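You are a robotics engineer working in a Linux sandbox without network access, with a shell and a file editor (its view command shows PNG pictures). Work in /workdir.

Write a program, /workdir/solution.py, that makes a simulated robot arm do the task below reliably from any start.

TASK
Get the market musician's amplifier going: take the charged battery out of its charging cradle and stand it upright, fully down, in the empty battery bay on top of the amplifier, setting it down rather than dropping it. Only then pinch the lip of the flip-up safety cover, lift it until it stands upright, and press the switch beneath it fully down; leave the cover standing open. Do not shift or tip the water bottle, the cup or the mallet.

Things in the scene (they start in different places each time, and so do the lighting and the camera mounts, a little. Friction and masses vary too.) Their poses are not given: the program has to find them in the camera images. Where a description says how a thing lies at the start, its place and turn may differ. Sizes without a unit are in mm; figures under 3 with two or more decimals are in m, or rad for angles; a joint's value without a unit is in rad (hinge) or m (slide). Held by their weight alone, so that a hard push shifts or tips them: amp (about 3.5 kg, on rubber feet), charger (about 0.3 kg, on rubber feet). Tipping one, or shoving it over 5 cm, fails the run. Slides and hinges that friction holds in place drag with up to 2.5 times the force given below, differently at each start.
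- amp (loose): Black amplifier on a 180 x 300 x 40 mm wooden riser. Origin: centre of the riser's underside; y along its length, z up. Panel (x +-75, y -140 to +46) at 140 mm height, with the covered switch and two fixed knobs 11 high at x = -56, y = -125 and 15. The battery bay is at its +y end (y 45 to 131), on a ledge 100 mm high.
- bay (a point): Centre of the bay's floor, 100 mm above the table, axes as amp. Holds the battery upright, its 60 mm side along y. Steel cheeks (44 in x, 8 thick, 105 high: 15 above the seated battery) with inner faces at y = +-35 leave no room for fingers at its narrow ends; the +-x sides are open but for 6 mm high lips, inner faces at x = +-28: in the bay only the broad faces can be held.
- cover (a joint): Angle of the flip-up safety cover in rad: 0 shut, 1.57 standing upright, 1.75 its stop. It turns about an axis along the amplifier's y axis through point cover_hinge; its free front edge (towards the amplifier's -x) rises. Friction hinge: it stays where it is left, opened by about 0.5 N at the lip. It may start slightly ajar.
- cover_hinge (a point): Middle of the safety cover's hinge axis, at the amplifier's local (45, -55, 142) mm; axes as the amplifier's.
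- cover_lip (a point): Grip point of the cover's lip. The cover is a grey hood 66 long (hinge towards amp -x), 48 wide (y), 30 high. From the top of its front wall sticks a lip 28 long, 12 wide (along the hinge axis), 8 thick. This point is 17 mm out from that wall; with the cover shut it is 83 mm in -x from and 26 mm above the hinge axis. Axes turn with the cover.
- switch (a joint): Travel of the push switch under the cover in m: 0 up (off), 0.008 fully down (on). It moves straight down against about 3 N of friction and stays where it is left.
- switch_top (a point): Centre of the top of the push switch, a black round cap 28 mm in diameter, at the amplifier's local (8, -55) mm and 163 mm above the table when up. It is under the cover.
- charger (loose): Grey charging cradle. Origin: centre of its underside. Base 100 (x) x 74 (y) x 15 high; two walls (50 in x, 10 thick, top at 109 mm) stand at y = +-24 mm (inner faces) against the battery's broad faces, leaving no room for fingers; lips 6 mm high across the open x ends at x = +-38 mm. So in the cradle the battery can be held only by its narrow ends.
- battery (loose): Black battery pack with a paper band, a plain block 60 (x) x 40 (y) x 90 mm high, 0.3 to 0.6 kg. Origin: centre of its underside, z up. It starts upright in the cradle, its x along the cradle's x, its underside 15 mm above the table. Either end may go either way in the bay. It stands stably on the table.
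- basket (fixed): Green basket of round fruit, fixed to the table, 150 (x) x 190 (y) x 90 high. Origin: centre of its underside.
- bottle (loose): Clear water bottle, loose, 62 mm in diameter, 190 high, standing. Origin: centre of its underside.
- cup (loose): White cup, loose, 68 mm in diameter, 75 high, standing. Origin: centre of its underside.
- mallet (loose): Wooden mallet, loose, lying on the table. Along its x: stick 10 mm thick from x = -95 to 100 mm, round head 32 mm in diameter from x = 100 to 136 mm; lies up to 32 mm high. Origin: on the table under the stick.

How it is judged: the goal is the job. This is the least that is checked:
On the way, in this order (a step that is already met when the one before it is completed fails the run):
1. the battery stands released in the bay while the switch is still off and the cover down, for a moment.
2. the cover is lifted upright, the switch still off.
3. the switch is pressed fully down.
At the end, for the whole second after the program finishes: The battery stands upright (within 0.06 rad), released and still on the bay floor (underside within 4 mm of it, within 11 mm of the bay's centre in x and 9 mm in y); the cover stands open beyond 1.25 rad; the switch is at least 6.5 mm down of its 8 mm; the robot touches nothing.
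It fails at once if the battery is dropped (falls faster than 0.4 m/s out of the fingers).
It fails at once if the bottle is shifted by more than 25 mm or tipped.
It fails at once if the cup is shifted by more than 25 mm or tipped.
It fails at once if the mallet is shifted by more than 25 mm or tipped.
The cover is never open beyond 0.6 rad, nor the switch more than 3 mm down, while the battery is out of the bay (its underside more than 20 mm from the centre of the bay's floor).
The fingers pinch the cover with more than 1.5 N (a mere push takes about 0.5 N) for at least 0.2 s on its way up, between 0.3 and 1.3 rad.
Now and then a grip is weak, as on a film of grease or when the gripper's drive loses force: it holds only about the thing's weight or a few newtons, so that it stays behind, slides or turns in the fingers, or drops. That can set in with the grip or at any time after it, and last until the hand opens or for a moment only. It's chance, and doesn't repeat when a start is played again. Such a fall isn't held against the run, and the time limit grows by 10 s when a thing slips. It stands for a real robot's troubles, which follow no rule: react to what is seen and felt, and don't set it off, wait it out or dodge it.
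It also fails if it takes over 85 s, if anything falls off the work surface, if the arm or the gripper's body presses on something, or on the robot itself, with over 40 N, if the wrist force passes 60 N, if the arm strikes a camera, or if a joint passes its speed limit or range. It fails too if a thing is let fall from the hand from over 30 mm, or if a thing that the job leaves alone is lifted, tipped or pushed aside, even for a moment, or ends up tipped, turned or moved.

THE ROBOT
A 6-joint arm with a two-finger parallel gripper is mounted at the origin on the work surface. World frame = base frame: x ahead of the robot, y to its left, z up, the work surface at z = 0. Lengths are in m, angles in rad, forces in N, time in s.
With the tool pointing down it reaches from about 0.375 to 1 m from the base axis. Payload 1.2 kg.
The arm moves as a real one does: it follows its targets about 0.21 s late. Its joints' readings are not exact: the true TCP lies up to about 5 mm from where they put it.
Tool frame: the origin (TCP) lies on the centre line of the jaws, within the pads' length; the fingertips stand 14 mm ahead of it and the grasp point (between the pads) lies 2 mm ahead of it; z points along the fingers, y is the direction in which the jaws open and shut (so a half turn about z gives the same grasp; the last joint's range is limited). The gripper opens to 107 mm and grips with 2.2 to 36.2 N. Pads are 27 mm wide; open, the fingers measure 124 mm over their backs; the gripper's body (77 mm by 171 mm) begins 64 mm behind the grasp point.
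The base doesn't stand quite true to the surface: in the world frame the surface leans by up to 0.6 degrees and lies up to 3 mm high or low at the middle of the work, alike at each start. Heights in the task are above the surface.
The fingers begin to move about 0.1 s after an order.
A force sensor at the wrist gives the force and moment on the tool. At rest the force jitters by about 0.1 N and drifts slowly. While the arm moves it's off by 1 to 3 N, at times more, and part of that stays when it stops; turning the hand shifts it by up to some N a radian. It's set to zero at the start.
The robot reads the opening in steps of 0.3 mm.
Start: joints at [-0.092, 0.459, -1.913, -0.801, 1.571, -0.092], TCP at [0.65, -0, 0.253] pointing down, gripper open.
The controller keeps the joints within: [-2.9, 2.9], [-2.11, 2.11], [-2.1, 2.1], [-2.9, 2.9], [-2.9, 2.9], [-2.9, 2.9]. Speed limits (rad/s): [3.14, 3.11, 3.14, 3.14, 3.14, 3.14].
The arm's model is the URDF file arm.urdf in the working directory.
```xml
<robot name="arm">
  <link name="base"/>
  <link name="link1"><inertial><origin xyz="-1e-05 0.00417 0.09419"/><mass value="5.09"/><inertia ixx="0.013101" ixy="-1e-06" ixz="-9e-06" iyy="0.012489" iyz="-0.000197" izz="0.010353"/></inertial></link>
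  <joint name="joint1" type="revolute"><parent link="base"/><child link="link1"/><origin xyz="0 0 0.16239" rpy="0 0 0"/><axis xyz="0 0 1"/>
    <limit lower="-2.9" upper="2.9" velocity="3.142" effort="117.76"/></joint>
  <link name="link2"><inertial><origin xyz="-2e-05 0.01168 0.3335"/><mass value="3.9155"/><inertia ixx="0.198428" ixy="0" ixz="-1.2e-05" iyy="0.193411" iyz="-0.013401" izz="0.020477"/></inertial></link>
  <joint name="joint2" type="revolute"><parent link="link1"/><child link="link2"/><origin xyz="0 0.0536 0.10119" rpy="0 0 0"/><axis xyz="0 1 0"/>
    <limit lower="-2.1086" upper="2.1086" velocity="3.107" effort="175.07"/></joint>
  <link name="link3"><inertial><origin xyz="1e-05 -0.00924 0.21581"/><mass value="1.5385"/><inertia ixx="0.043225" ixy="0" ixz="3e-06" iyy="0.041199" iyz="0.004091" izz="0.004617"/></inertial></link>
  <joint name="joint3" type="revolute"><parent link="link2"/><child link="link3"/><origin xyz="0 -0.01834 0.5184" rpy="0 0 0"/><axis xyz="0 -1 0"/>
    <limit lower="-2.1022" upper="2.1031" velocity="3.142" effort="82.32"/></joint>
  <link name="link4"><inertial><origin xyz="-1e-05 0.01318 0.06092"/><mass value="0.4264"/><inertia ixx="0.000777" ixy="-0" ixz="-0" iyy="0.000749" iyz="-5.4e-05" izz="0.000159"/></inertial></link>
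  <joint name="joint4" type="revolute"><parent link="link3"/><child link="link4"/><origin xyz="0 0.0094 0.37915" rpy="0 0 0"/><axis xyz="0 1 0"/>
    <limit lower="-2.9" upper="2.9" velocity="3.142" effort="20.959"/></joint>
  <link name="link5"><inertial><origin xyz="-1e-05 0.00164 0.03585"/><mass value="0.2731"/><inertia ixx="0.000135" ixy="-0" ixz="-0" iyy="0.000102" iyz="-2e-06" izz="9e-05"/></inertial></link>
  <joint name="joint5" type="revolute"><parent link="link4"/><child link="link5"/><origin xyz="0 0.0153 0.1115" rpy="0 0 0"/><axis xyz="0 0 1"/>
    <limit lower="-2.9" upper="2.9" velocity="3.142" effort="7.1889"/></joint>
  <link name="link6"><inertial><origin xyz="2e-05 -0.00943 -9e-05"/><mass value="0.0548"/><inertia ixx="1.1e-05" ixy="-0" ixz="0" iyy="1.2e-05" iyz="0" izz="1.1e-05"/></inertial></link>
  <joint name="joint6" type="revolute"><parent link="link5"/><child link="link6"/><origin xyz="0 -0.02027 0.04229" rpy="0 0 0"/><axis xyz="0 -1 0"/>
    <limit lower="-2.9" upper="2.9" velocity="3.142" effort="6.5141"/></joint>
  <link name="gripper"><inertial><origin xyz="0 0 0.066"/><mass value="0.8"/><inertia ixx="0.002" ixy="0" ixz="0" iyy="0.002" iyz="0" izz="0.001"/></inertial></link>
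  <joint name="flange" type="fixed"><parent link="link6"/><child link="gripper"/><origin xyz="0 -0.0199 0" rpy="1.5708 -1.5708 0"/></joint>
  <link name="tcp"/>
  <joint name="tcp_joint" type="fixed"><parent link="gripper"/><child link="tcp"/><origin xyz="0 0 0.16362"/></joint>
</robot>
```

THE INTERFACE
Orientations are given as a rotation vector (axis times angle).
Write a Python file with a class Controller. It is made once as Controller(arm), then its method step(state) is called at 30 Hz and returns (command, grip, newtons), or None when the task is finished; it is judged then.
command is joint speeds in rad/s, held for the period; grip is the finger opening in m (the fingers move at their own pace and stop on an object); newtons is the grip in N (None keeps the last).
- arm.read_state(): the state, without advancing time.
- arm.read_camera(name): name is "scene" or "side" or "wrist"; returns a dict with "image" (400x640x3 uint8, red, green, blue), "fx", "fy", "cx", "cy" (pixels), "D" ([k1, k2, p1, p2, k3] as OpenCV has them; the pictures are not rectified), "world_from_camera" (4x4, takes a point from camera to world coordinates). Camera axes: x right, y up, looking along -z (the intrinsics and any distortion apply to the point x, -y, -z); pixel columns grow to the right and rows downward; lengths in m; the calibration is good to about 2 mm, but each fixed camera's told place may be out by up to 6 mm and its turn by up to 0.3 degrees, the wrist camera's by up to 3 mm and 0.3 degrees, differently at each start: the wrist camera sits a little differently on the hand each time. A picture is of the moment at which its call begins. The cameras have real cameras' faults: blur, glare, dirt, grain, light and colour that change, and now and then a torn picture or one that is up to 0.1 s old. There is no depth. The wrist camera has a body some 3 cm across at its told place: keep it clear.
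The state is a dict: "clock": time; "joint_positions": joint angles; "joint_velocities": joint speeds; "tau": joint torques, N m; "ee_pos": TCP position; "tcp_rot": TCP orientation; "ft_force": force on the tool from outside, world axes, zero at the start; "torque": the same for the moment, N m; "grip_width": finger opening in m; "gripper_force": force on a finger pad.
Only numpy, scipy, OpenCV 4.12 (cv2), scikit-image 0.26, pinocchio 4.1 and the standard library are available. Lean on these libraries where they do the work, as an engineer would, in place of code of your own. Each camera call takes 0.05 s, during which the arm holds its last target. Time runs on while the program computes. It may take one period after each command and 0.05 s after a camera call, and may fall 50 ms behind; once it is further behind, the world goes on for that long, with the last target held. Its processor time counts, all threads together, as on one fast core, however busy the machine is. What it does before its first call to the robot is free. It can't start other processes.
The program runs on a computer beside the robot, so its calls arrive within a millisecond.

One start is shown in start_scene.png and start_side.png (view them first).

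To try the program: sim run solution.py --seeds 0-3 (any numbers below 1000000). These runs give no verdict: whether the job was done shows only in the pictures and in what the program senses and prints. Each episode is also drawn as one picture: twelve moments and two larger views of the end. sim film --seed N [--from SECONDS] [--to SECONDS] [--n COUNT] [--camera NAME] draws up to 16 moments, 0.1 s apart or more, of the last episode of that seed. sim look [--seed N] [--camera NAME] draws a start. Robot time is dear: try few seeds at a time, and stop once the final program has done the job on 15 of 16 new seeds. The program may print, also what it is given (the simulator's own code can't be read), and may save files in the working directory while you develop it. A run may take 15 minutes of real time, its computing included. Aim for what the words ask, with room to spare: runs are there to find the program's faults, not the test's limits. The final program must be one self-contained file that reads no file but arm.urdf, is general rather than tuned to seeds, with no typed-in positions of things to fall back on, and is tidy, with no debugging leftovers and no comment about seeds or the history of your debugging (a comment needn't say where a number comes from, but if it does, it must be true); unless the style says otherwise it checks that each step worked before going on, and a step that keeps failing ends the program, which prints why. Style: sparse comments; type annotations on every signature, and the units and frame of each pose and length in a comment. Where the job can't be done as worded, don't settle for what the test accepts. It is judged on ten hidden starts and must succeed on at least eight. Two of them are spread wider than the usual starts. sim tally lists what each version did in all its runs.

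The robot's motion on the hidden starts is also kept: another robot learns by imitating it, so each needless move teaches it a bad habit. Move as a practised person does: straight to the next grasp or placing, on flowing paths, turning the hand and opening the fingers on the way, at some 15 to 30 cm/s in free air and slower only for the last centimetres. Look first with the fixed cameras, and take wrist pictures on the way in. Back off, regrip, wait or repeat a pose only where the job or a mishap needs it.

View /workdir/start_scene.png

View /workdir/start_side.png

```bash
cd /workdir; ls -la; sim --help; sim run --help; sim look --help; sim film --help; nproc; python --version
```

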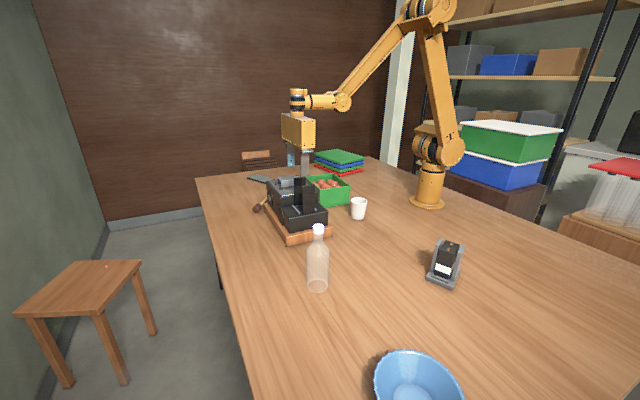

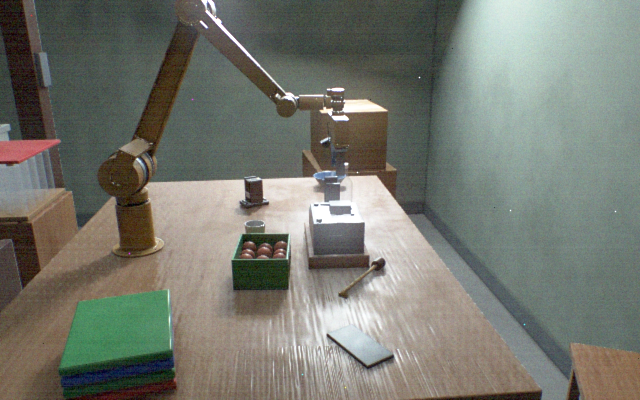

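```text
total 808
drwxr-xr-x  3 agent agent   4096 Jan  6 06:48 .
drwxr-xr-x 23 root  root    4096 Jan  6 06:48 ..
-rw-r--r--  1 agent agent   3038 Jan  1  1970 arm.urdf
drwxr-xr-x  2 agent agent   4096 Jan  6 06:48 pics
-rw-r--r--  1 agent agent 362975 Jan  1  1970 start_scene.png
-rw-r--r--  1 agent agent 445405 Jan  1  1970 start_side.png
usage: sim [-h] {run,look,film,tally} ...

positional arguments:
  {run,look,film,tally}

options:
  -h, --help            show this help message and exit
usage: sim run [-h] [--seeds SEEDS] [--film] program

positional arguments:
  program

options:
  -h, --help     show this help message and exit
  --seeds SEEDS
  --film
usage: sim look [-h] [--seed SEED] [--camera CAMERA]

options:
  -h, --help       show this help message and exit
  --seed SEED
  --camera CAMERA
usage: sim film [-h] [--seed SEED] [--from START] [--to STOP] [--n N]
                [--camera CAMERA]

options:
  -h, --help       show this help message and exit
  --seed SEED
  --from START
  --to STOP
  --n N
  --camera CAMERA
4
Python 3.13.15
```

```bash
cd /workdir; mkdir -p data; cat > cap.py <<'E'
import pickle, numpy as np, os, time
class Controller:
    def __init__(s, arm):
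        s.arm=arm
    def step(s, st):
        d={n:s.arm.read_camera(n) for n in ("scene","side","wrist")}
        d['state']=st
        k=len(os.listdir('/workdir/data'))
        pickle.dump(d,open(f'/workdir/data/s{k}_{time.time_ns()%100000}.pkl','wb'))
        np.set_printoptions(precision=4,suppress=True)
        print(k, [a for a in dir(s.arm) if a[0]!='_'])
        for n in ("scene","side","wrist"): print(n,{a:b for a,b in d[n].items() if a!='image'})
        print(st)
        return None
E
time sim run cap.py --seeds 0-1; ls data pics; sim tally
```

```text
seed 0: ran (1.45 s)
  peaks (forces smoothed over 0.04 s; joint_speed as a share of its limit): {'wrist_N': 0.04, 'joint_speed': 0.0}
  printed:
    1 ['PlanningError', 'read_camera', 'read_state']
    scene {'fx': 276.77777777777777, 'fy': 276.77777777777777, 'cx': 319.5, 'cy': 199.5, 'D': array([0.0016, 0.    , 0.    , 0.    , 0.    ]), 'world_from_camera': array([[-0.8876, -0.1889,  0.42  ,  0.988 ],
           [ 0.4604, -0.382 ,  0.8013,  0.8274],
           [ 0.0091,  0.9046,  0.4261,  0.5416],
           [ 0.    ,  0.    ,  0.    ,  1.    ]])}
    side {'fx': 509.07777777777784, 'fy': 508.9333333333334, 'cx': 317.7111111111111, 'cy': 201.65555555555557, 'D': array([0., 0., 0., 0., 0.]), 'world_from_camera': array([[ 0.9966,  0.0175, -0.0808,  0.4513],
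           [-0.0823,  0.3007, -0.9501, -1.5938],
           [ 0.0077,  0.9535,  0.3011,  0.6422],
           [ 0.    ,  0.    ,  0.    ,  1.    ]])}
    wrist {'fx': 460.33, 'fy': 460.23, 'cx': 321.54, 'cy': 196.64, 'D': array([ 0.007 , -0.0472, -0.0008,  0.0008,  0.0321]), 'world_from_camera': array([[ 0.0001,  0.9628,  0.2701,  0.7243],
           [-1.    ,  0.    ,  0.0005,  0.022 ],
           [ 0.0005, -0.2701,  0.9628,  0.3958],
           [ 0.    ,  0.    ,  0.    ,  1.    ]])}
    {'clock': 0.0, 'joint_positions': array([-0.0924,  0.4585, -1.9133, -0.8   ,  1.5708, -0.0924]), 'joint_velocities': array([ 0.0004, -0.0006, -0.0011, -0.0017, -0.001 ,  0.0002]), 'tau': array([  0.0827, -23.1419,   8.2834,  -1.9865,  -0.004 ,   0.0112]), 'ee_pos': array([0.6497, 0.    , 0.2522]), 'tcp_rot': array([-3.1415,  0.    ,  0.0015]), 'ft_force': array([0., 0., 0.]), 'torque': array([-0.    , -0.0004,  0.0003]), 'gripper_force': 0.0, 'grip_width': 0.10660199999999999}
seed 1: ran (1.45 s)
  peaks (forces smoothed over 0.04 s; joint_speed as a share of its limit): {'wrist_N': 0.04, 'joint_speed': 0.0}
  printed:
    0 ['PlanningError', 'read_camera', 'read_state']
    scene {'fx': 276.77777777777777, 'fy': 276.77777777777777, 'cx': 319.5, 'cy': 199.5, 'D': array([0.0016, 0.    , 0.    , 0.    , 0.    ]), 'world_from_camera': array([[-0.8791, -0.1893,  0.4375,  0.9907],
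           [ 0.4766, -0.362 ,  0.8011,  0.8058],
           [ 0.0068,  0.9128,  0.4085,  0.5033],
           [ 0.    ,  0.    ,  0.    ,  1.    ]])}
    side {'fx': 509.07777777777784, 'fy': 508.9333333333334, 'cx': 317.7111111111111, 'cy': 201.65555555555557, 'D': array([0., 0., 0., 0., 0.]), 'world_from_camera': array([[ 0.9952,  0.0558, -0.0801,  0.4509],
           [-0.0935,  0.3082, -0.9467, -1.5795],
           [-0.0281,  0.9497,  0.3119,  0.6566],
           [ 0.    ,  0.    ,  0.    ,  1.    ]])}
    wrist {'fx': 460.33, 'fy': 460.23, 'cx': 321.54, 'cy': 196.64, 'D': array([ 0.007 , -0.0472, -0.0008,  0.0008,  0.0321]), 'world_from_camera': array([[ 0.0001,  0.9628,  0.2701,  0.7243],
           [-1.    ,  0.    ,  0.0005,  0.022 ],
           [ 0.0005, -0.2701,  0.9628,  0.3958],
           [ 0.    ,  0.    ,  0.    ,  1.    ]])}
    {'clock': 0.0, 'joint_positions': array([-0.0924,  0.4585, -1.9133, -0.8   ,  1.5708, -0.0924]), 'joint_velocities': array([-0.0001, -0.0002, -0.001 , -0.0014,  0.0004,  0.0009]), 'tau': array([  0.0887, -23.1786,   8.2973,  -1.9824,   0.0269,   0.0261]), 'ee_pos': array([0.6497, 0.    , 0.2522]), 'tcp_rot': array([-3.1415,  0.    ,  0.0015]), 'ft_force': array([0., 0., 0.]), 'torque': array([0.0051, 0.0034, 0.0019]), 'gripper_force': 0.0, 'grip_width': 0.10660199999999999}
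2 run
data:
s0_79977.pkl
s1_54372.pkl

pics:
version 1, cap.py: 2 runs, on seeds 0-1; peak wrist force 0 N, highest fall 0 mm, largest shift of a thing to be left alone 0 mm
The program as it stands hasn't run.

real	0m13.479s
user	0m0.050s
sys	0m0.014s
```

```bash
cd /workdir; rm data/*; cat > cap.py <<'E'
import pickle, numpy as np, os, time
class Controller:
    def __init__(s, arm):
        s.arm=arm
    def step(s, st):
        d={n:s.arm.read_camera(n) for n in ("scene","side","wrist")}
        d['state']=st
        d['more']=[{n:s.arm.read_camera(n) for n in ("scene","side","wrist")}]
        k=int(d['scene']['world_from_camera'][0,3]*1e7)
        pickle.dump(d,open(f'/workdir/data/k{k}.pkl','wb'))
        print('KEY',k)
        return None
E
sim run cap.py --seeds 0-11 > out.txt; python - <<'E'
import re,os
t=open('out.txt').read()
for s,k in re.findall(r'seed (\d+):.*?KEY (\d+)',t,re.S): os.rename(f'data/k{k}.pkl',f'data/s{s}.pkl')
import pickle,cv2,numpy as np
for g in range(3):
    rows=[]
    for s in range(4*g,4*g+4):
        d=pickle.load(open(f'data/s{s}.pkl','rb'))
        rows.append(np.hstack([d[n]['image'] for n in ("scene","side","wrist")]))
    cv2.imwrite(f'pics/m{g}.png',np.vstack(rows)[:,:,::-1])
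E
ls data pics; sim look --seed 0
```

View /workdir/pics/m0.png

View /workdir/pics/m1.png

View /workdir/pics/m2.png

```text
data:
s0.pkl
s1.pkl
s10.pkl
s11.pkl
s2.pkl
s3.pkl
s4.pkl
s5.pkl
s6.pkl
s7.pkl
s8.pkl
s9.pkl

pics:
m0.png
m1.png
m2.png
picture: /workdir/pics/look_1.png
```

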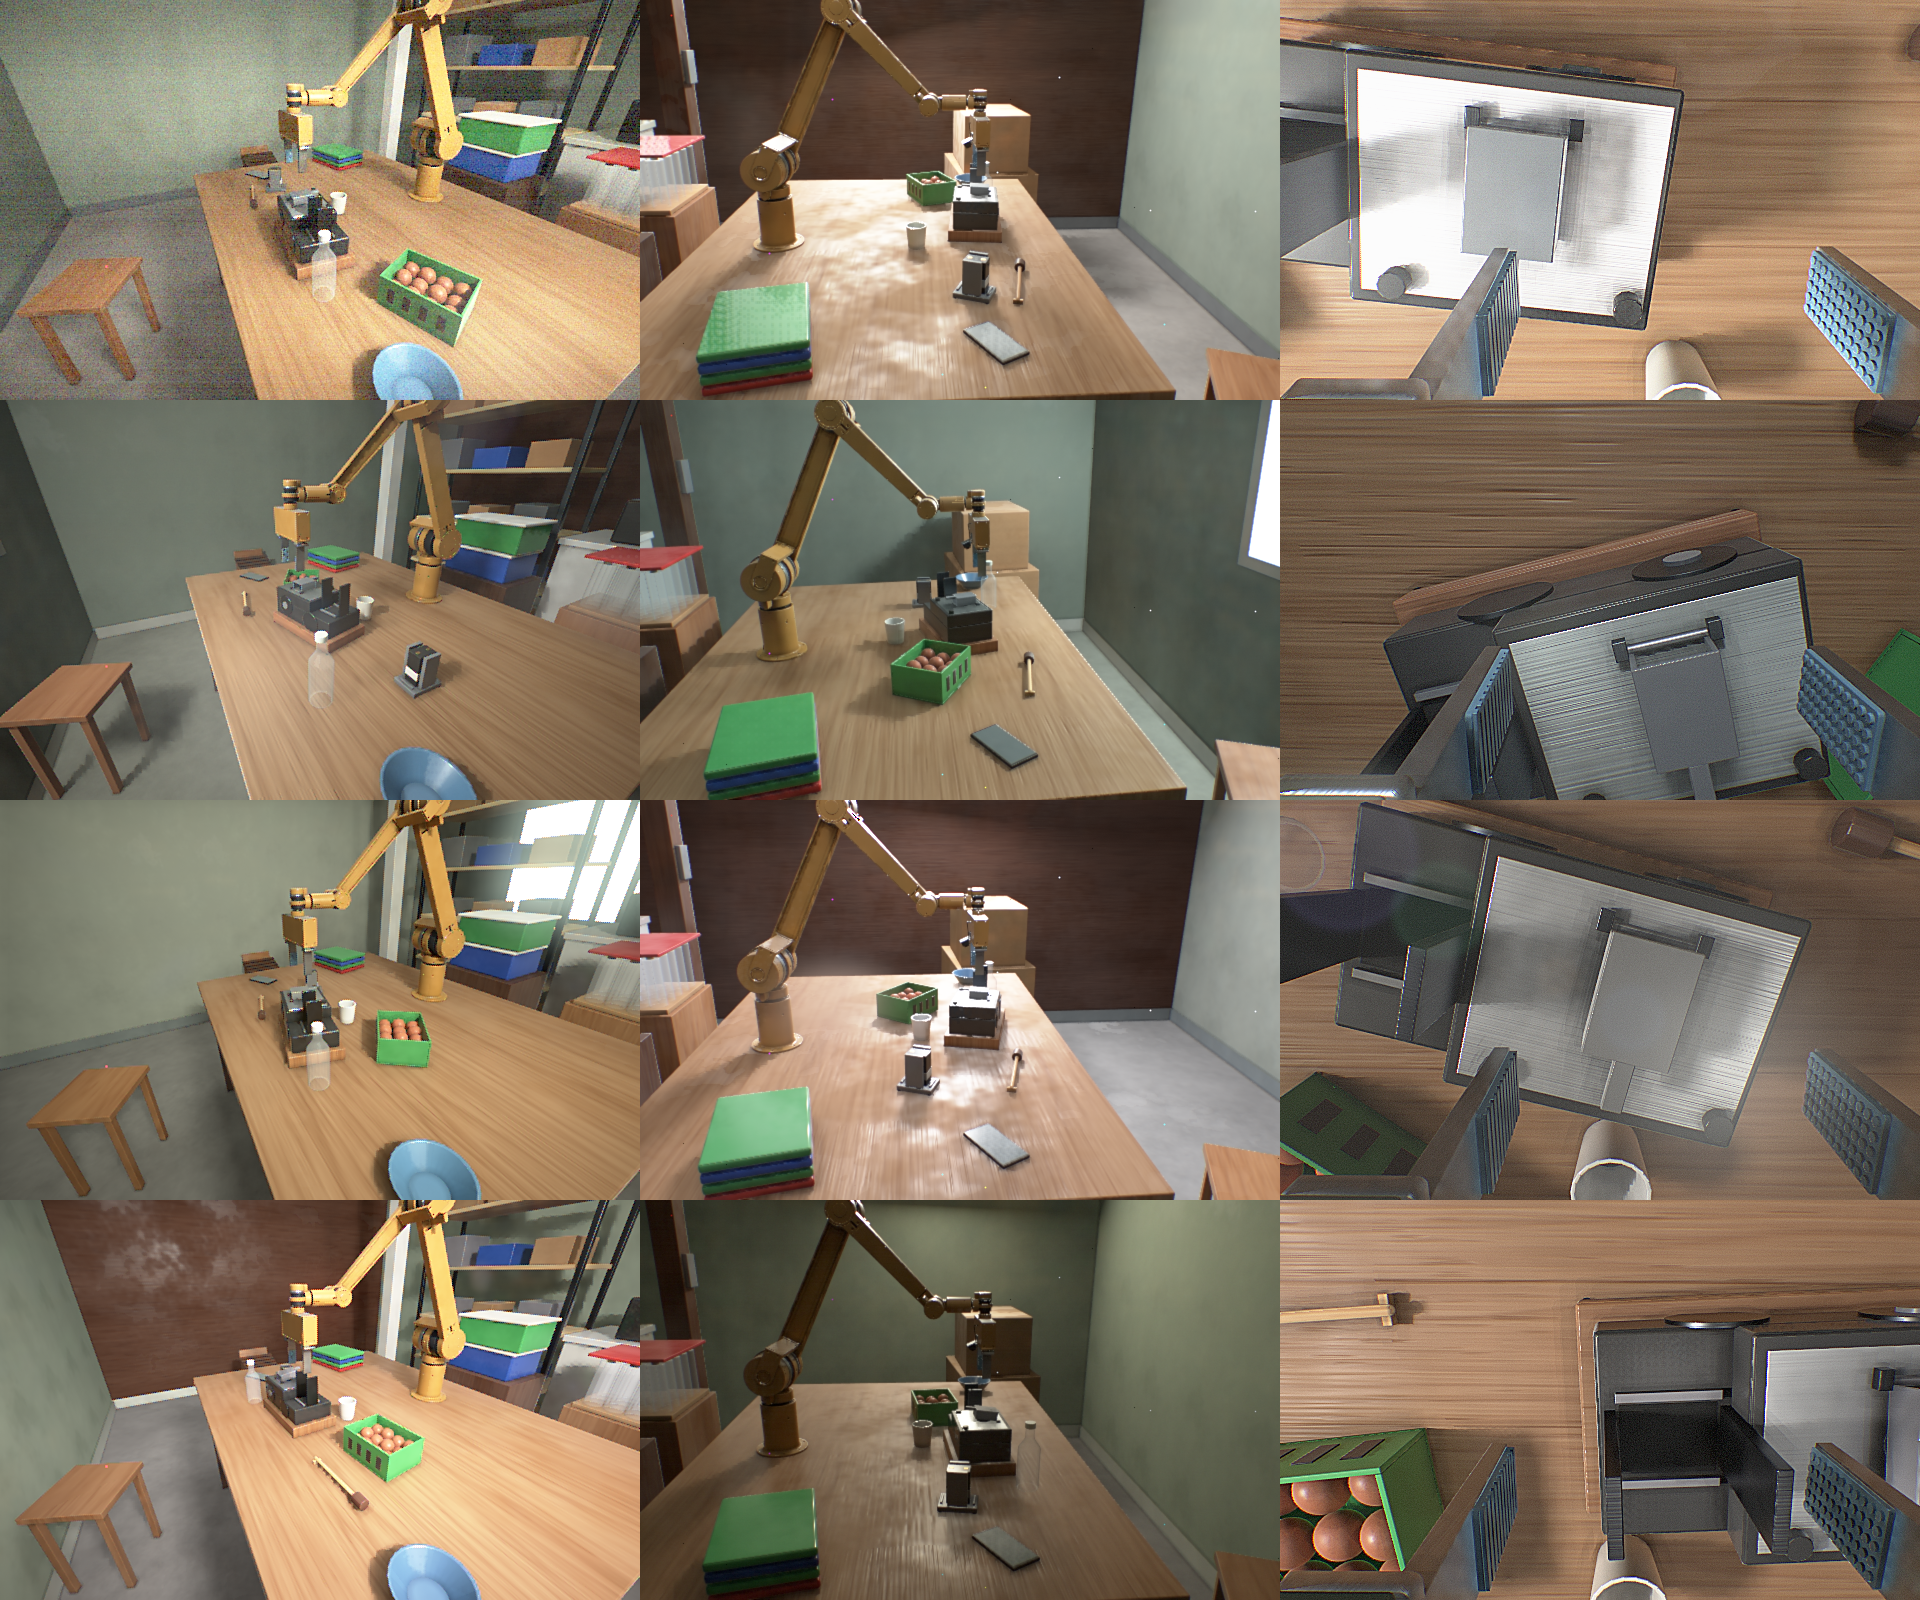

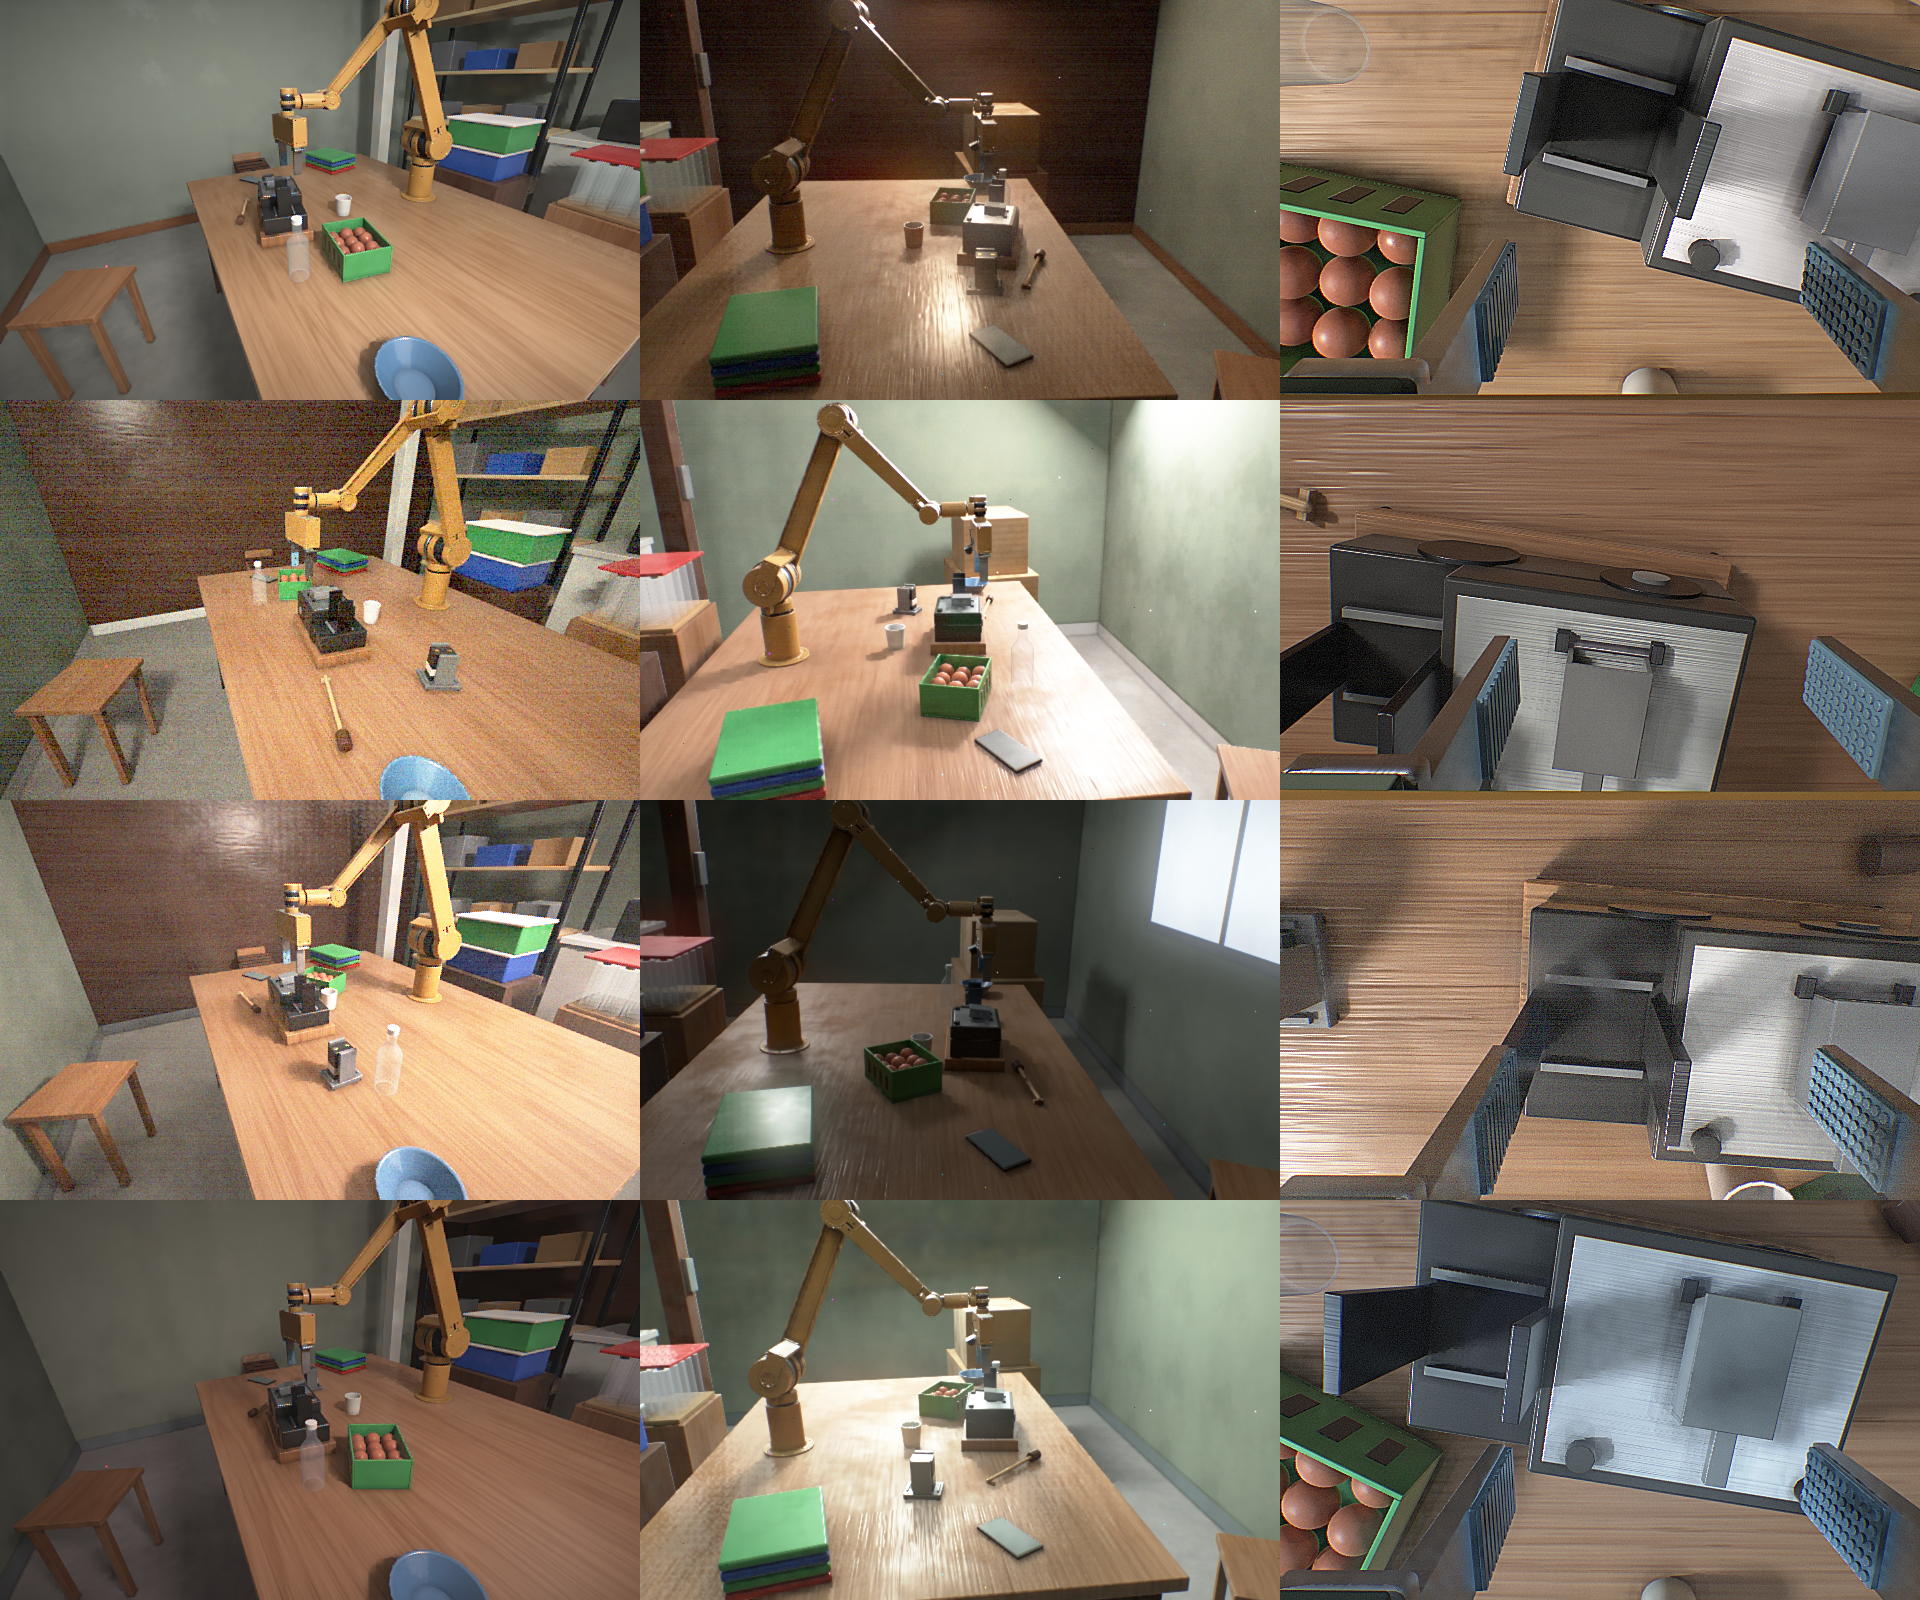

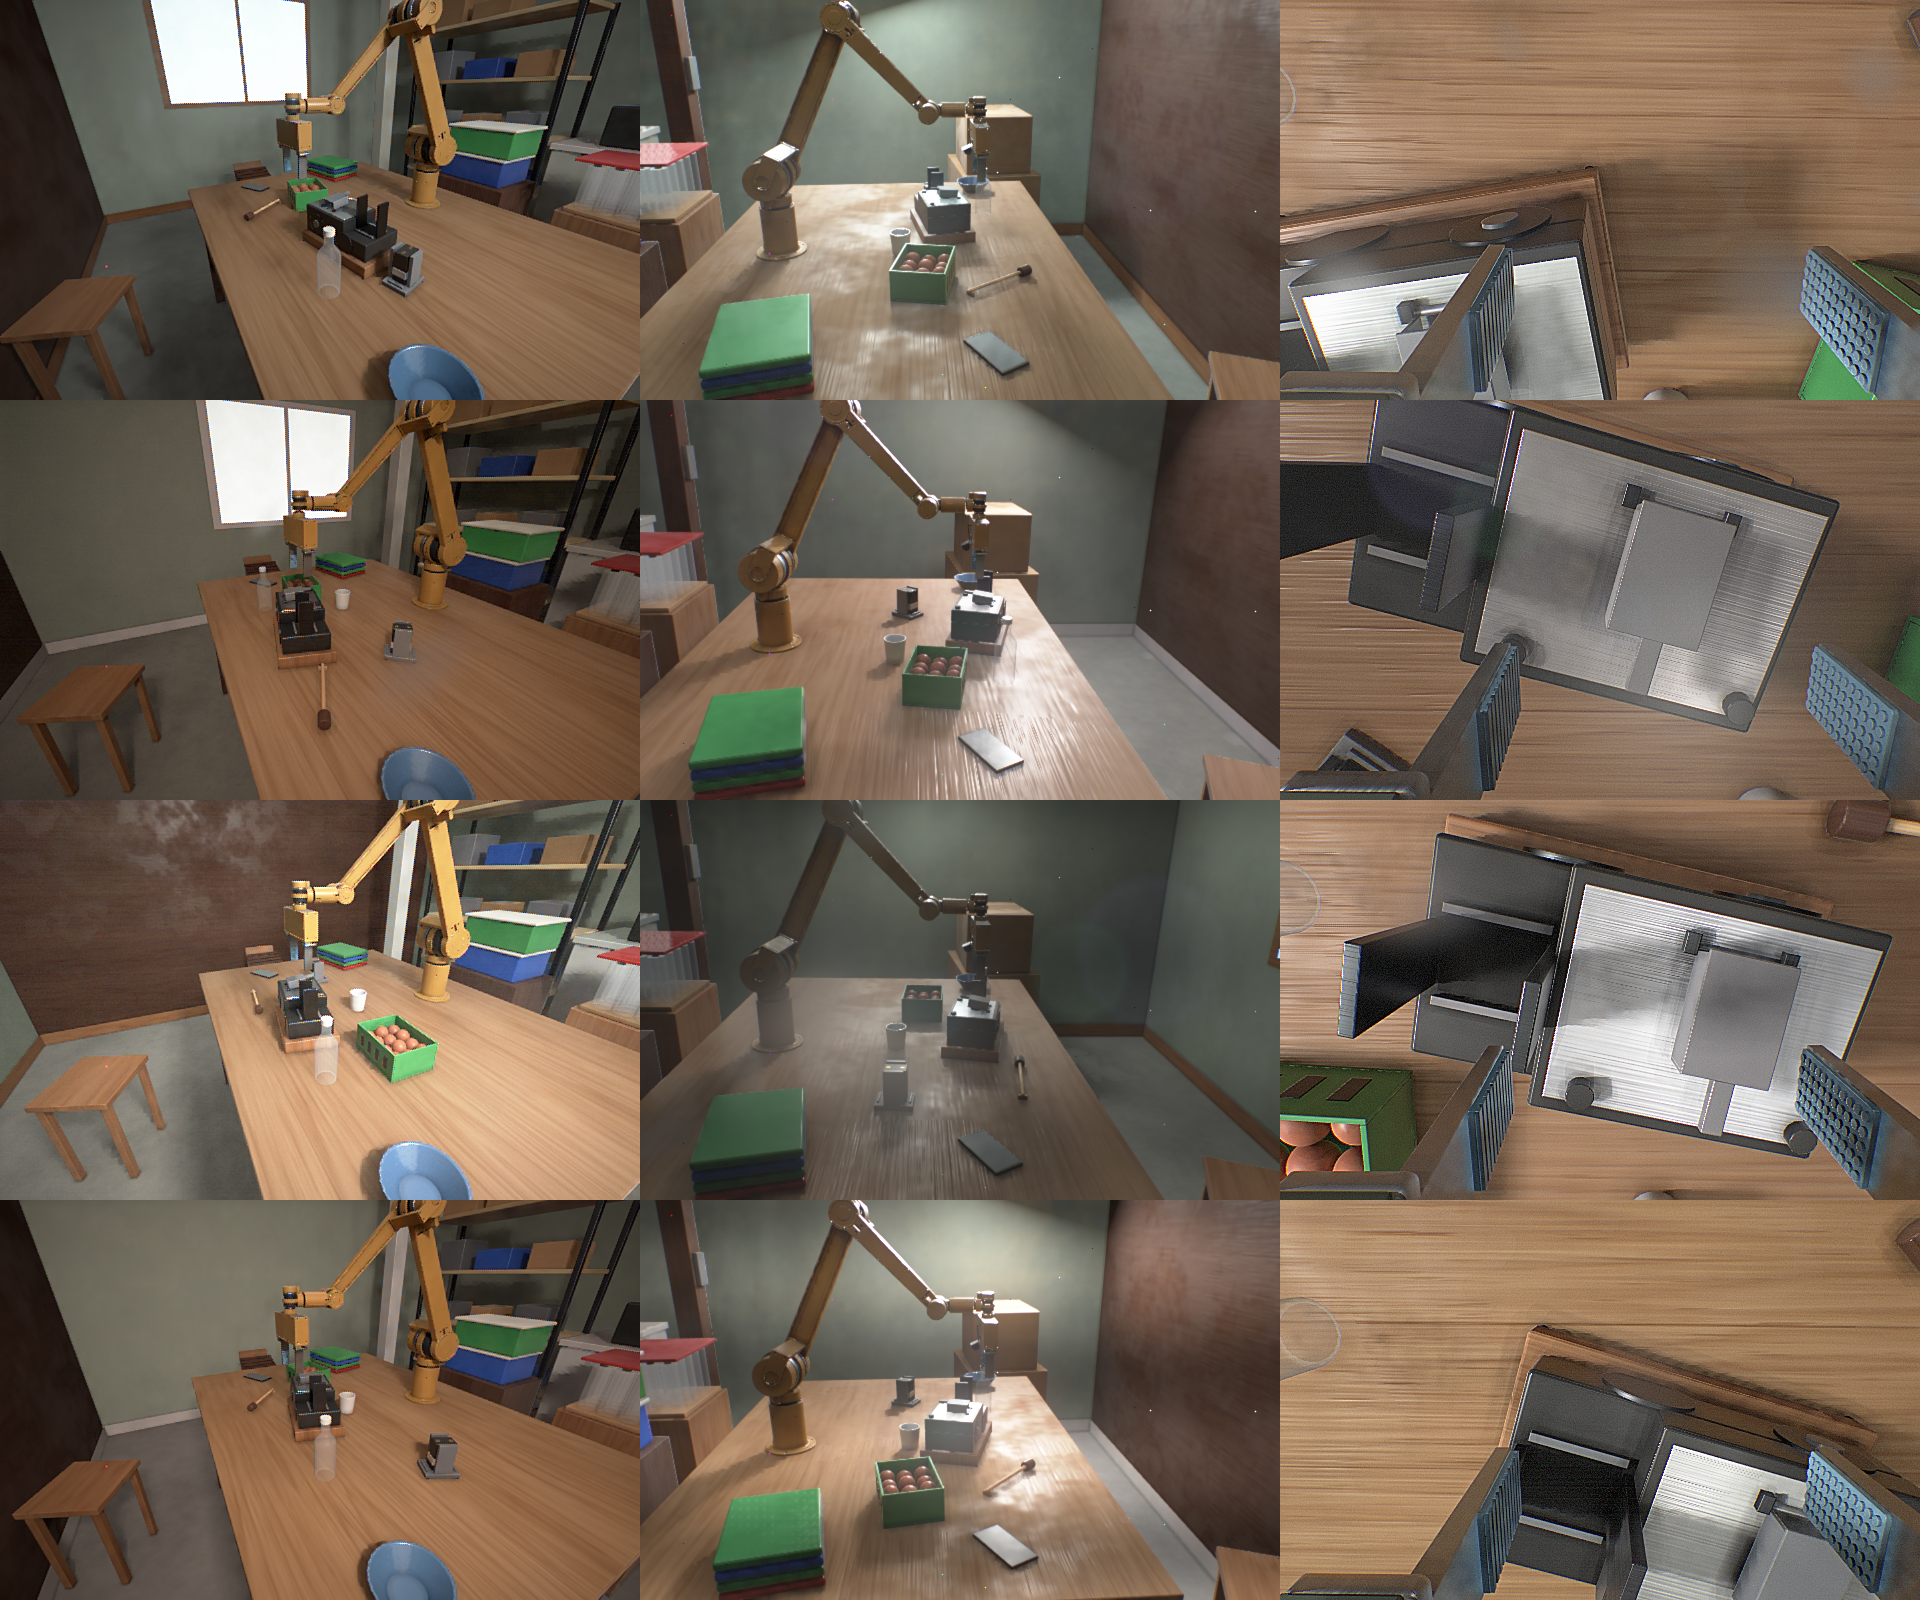

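```bash
cd /workdir; cat > util.py <<'E'
import pickle,cv2,numpy as np
np.set_printoptions(precision=4,suppress=True,linewidth=160)
def load(s): return pickle.load(open(f'data/s{s}.pkl','rb'))
def back(c,u,v,z):
    T=c['world_from_camera']; d=T[:3,:3]@np.array([(u-c['cx'])/c['fx'],-(v-c['cy'])/c['fy'],-1]); return T[:3,3]+d*(z-T[2,3])/d[2]
def save(n,im): cv2.imwrite(f'pics/{n}.png',im[:,:,::-1])
def up(im,k): return cv2.resize(im,None,fx=k,fy=k,interpolation=cv2.INTER_CUBIC)
def gam(im,g=0.6): return (255*(im/255.)**g).astype(np.uint8)
def grid(L,n):
    L=list(L)
    while len(L)%n: L.append(np.zeros_like(L[0]))
    return np.vstack([np.hstack(L[i:i+n]) for i in range(0,len(L),n)])
E
python - <<'E'
from util import *
save('a',np.vstack([up(gam(load(s)['wrist']['image']),2.5) for s in (10,5)]))
ch={0:('side',334,280),1:('scene',420,270),2:('side',278,270),3:('side',318,288),4:('side',345,272),5:('scene',440,268),6:('scene',342,262),7:('side',283,275),8:('scene',402,270),9:('scene',401,242),10:('side',253,288),11:('scene',440,257)}
L=[]
for s,(n,u,v) in ch.items():
    c=load(s)[n]; print(s,back(c,u,v,0.05)); L.append(up(c['image'][v-40:v+40,u-40:u+40],5))
save('b',grid(L,4))
E
```

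View /workdir/pics/a.png

View /workdir/pics/b.png

```text
0 [ 0.5968 -0.4017  0.05  ]
1 [0.4878 0.4255 0.05  ]
2 [ 0.4581 -0.3196  0.05  ]
3 [ 0.5379 -0.4281  0.05  ]
4 [ 0.6137 -0.3372  0.05  ]
5 [0.4076 0.4044 0.05  ]
6 [0.641  0.2958 0.05  ]
7 [ 0.4314 -0.3642  0.05  ]
8 [0.5275 0.3909 0.05  ]
9 [0.4227 0.2774 0.05  ]
10 [ 0.3957 -0.3872  0.05  ]
11 [0.3686 0.4152 0.05  ]
```

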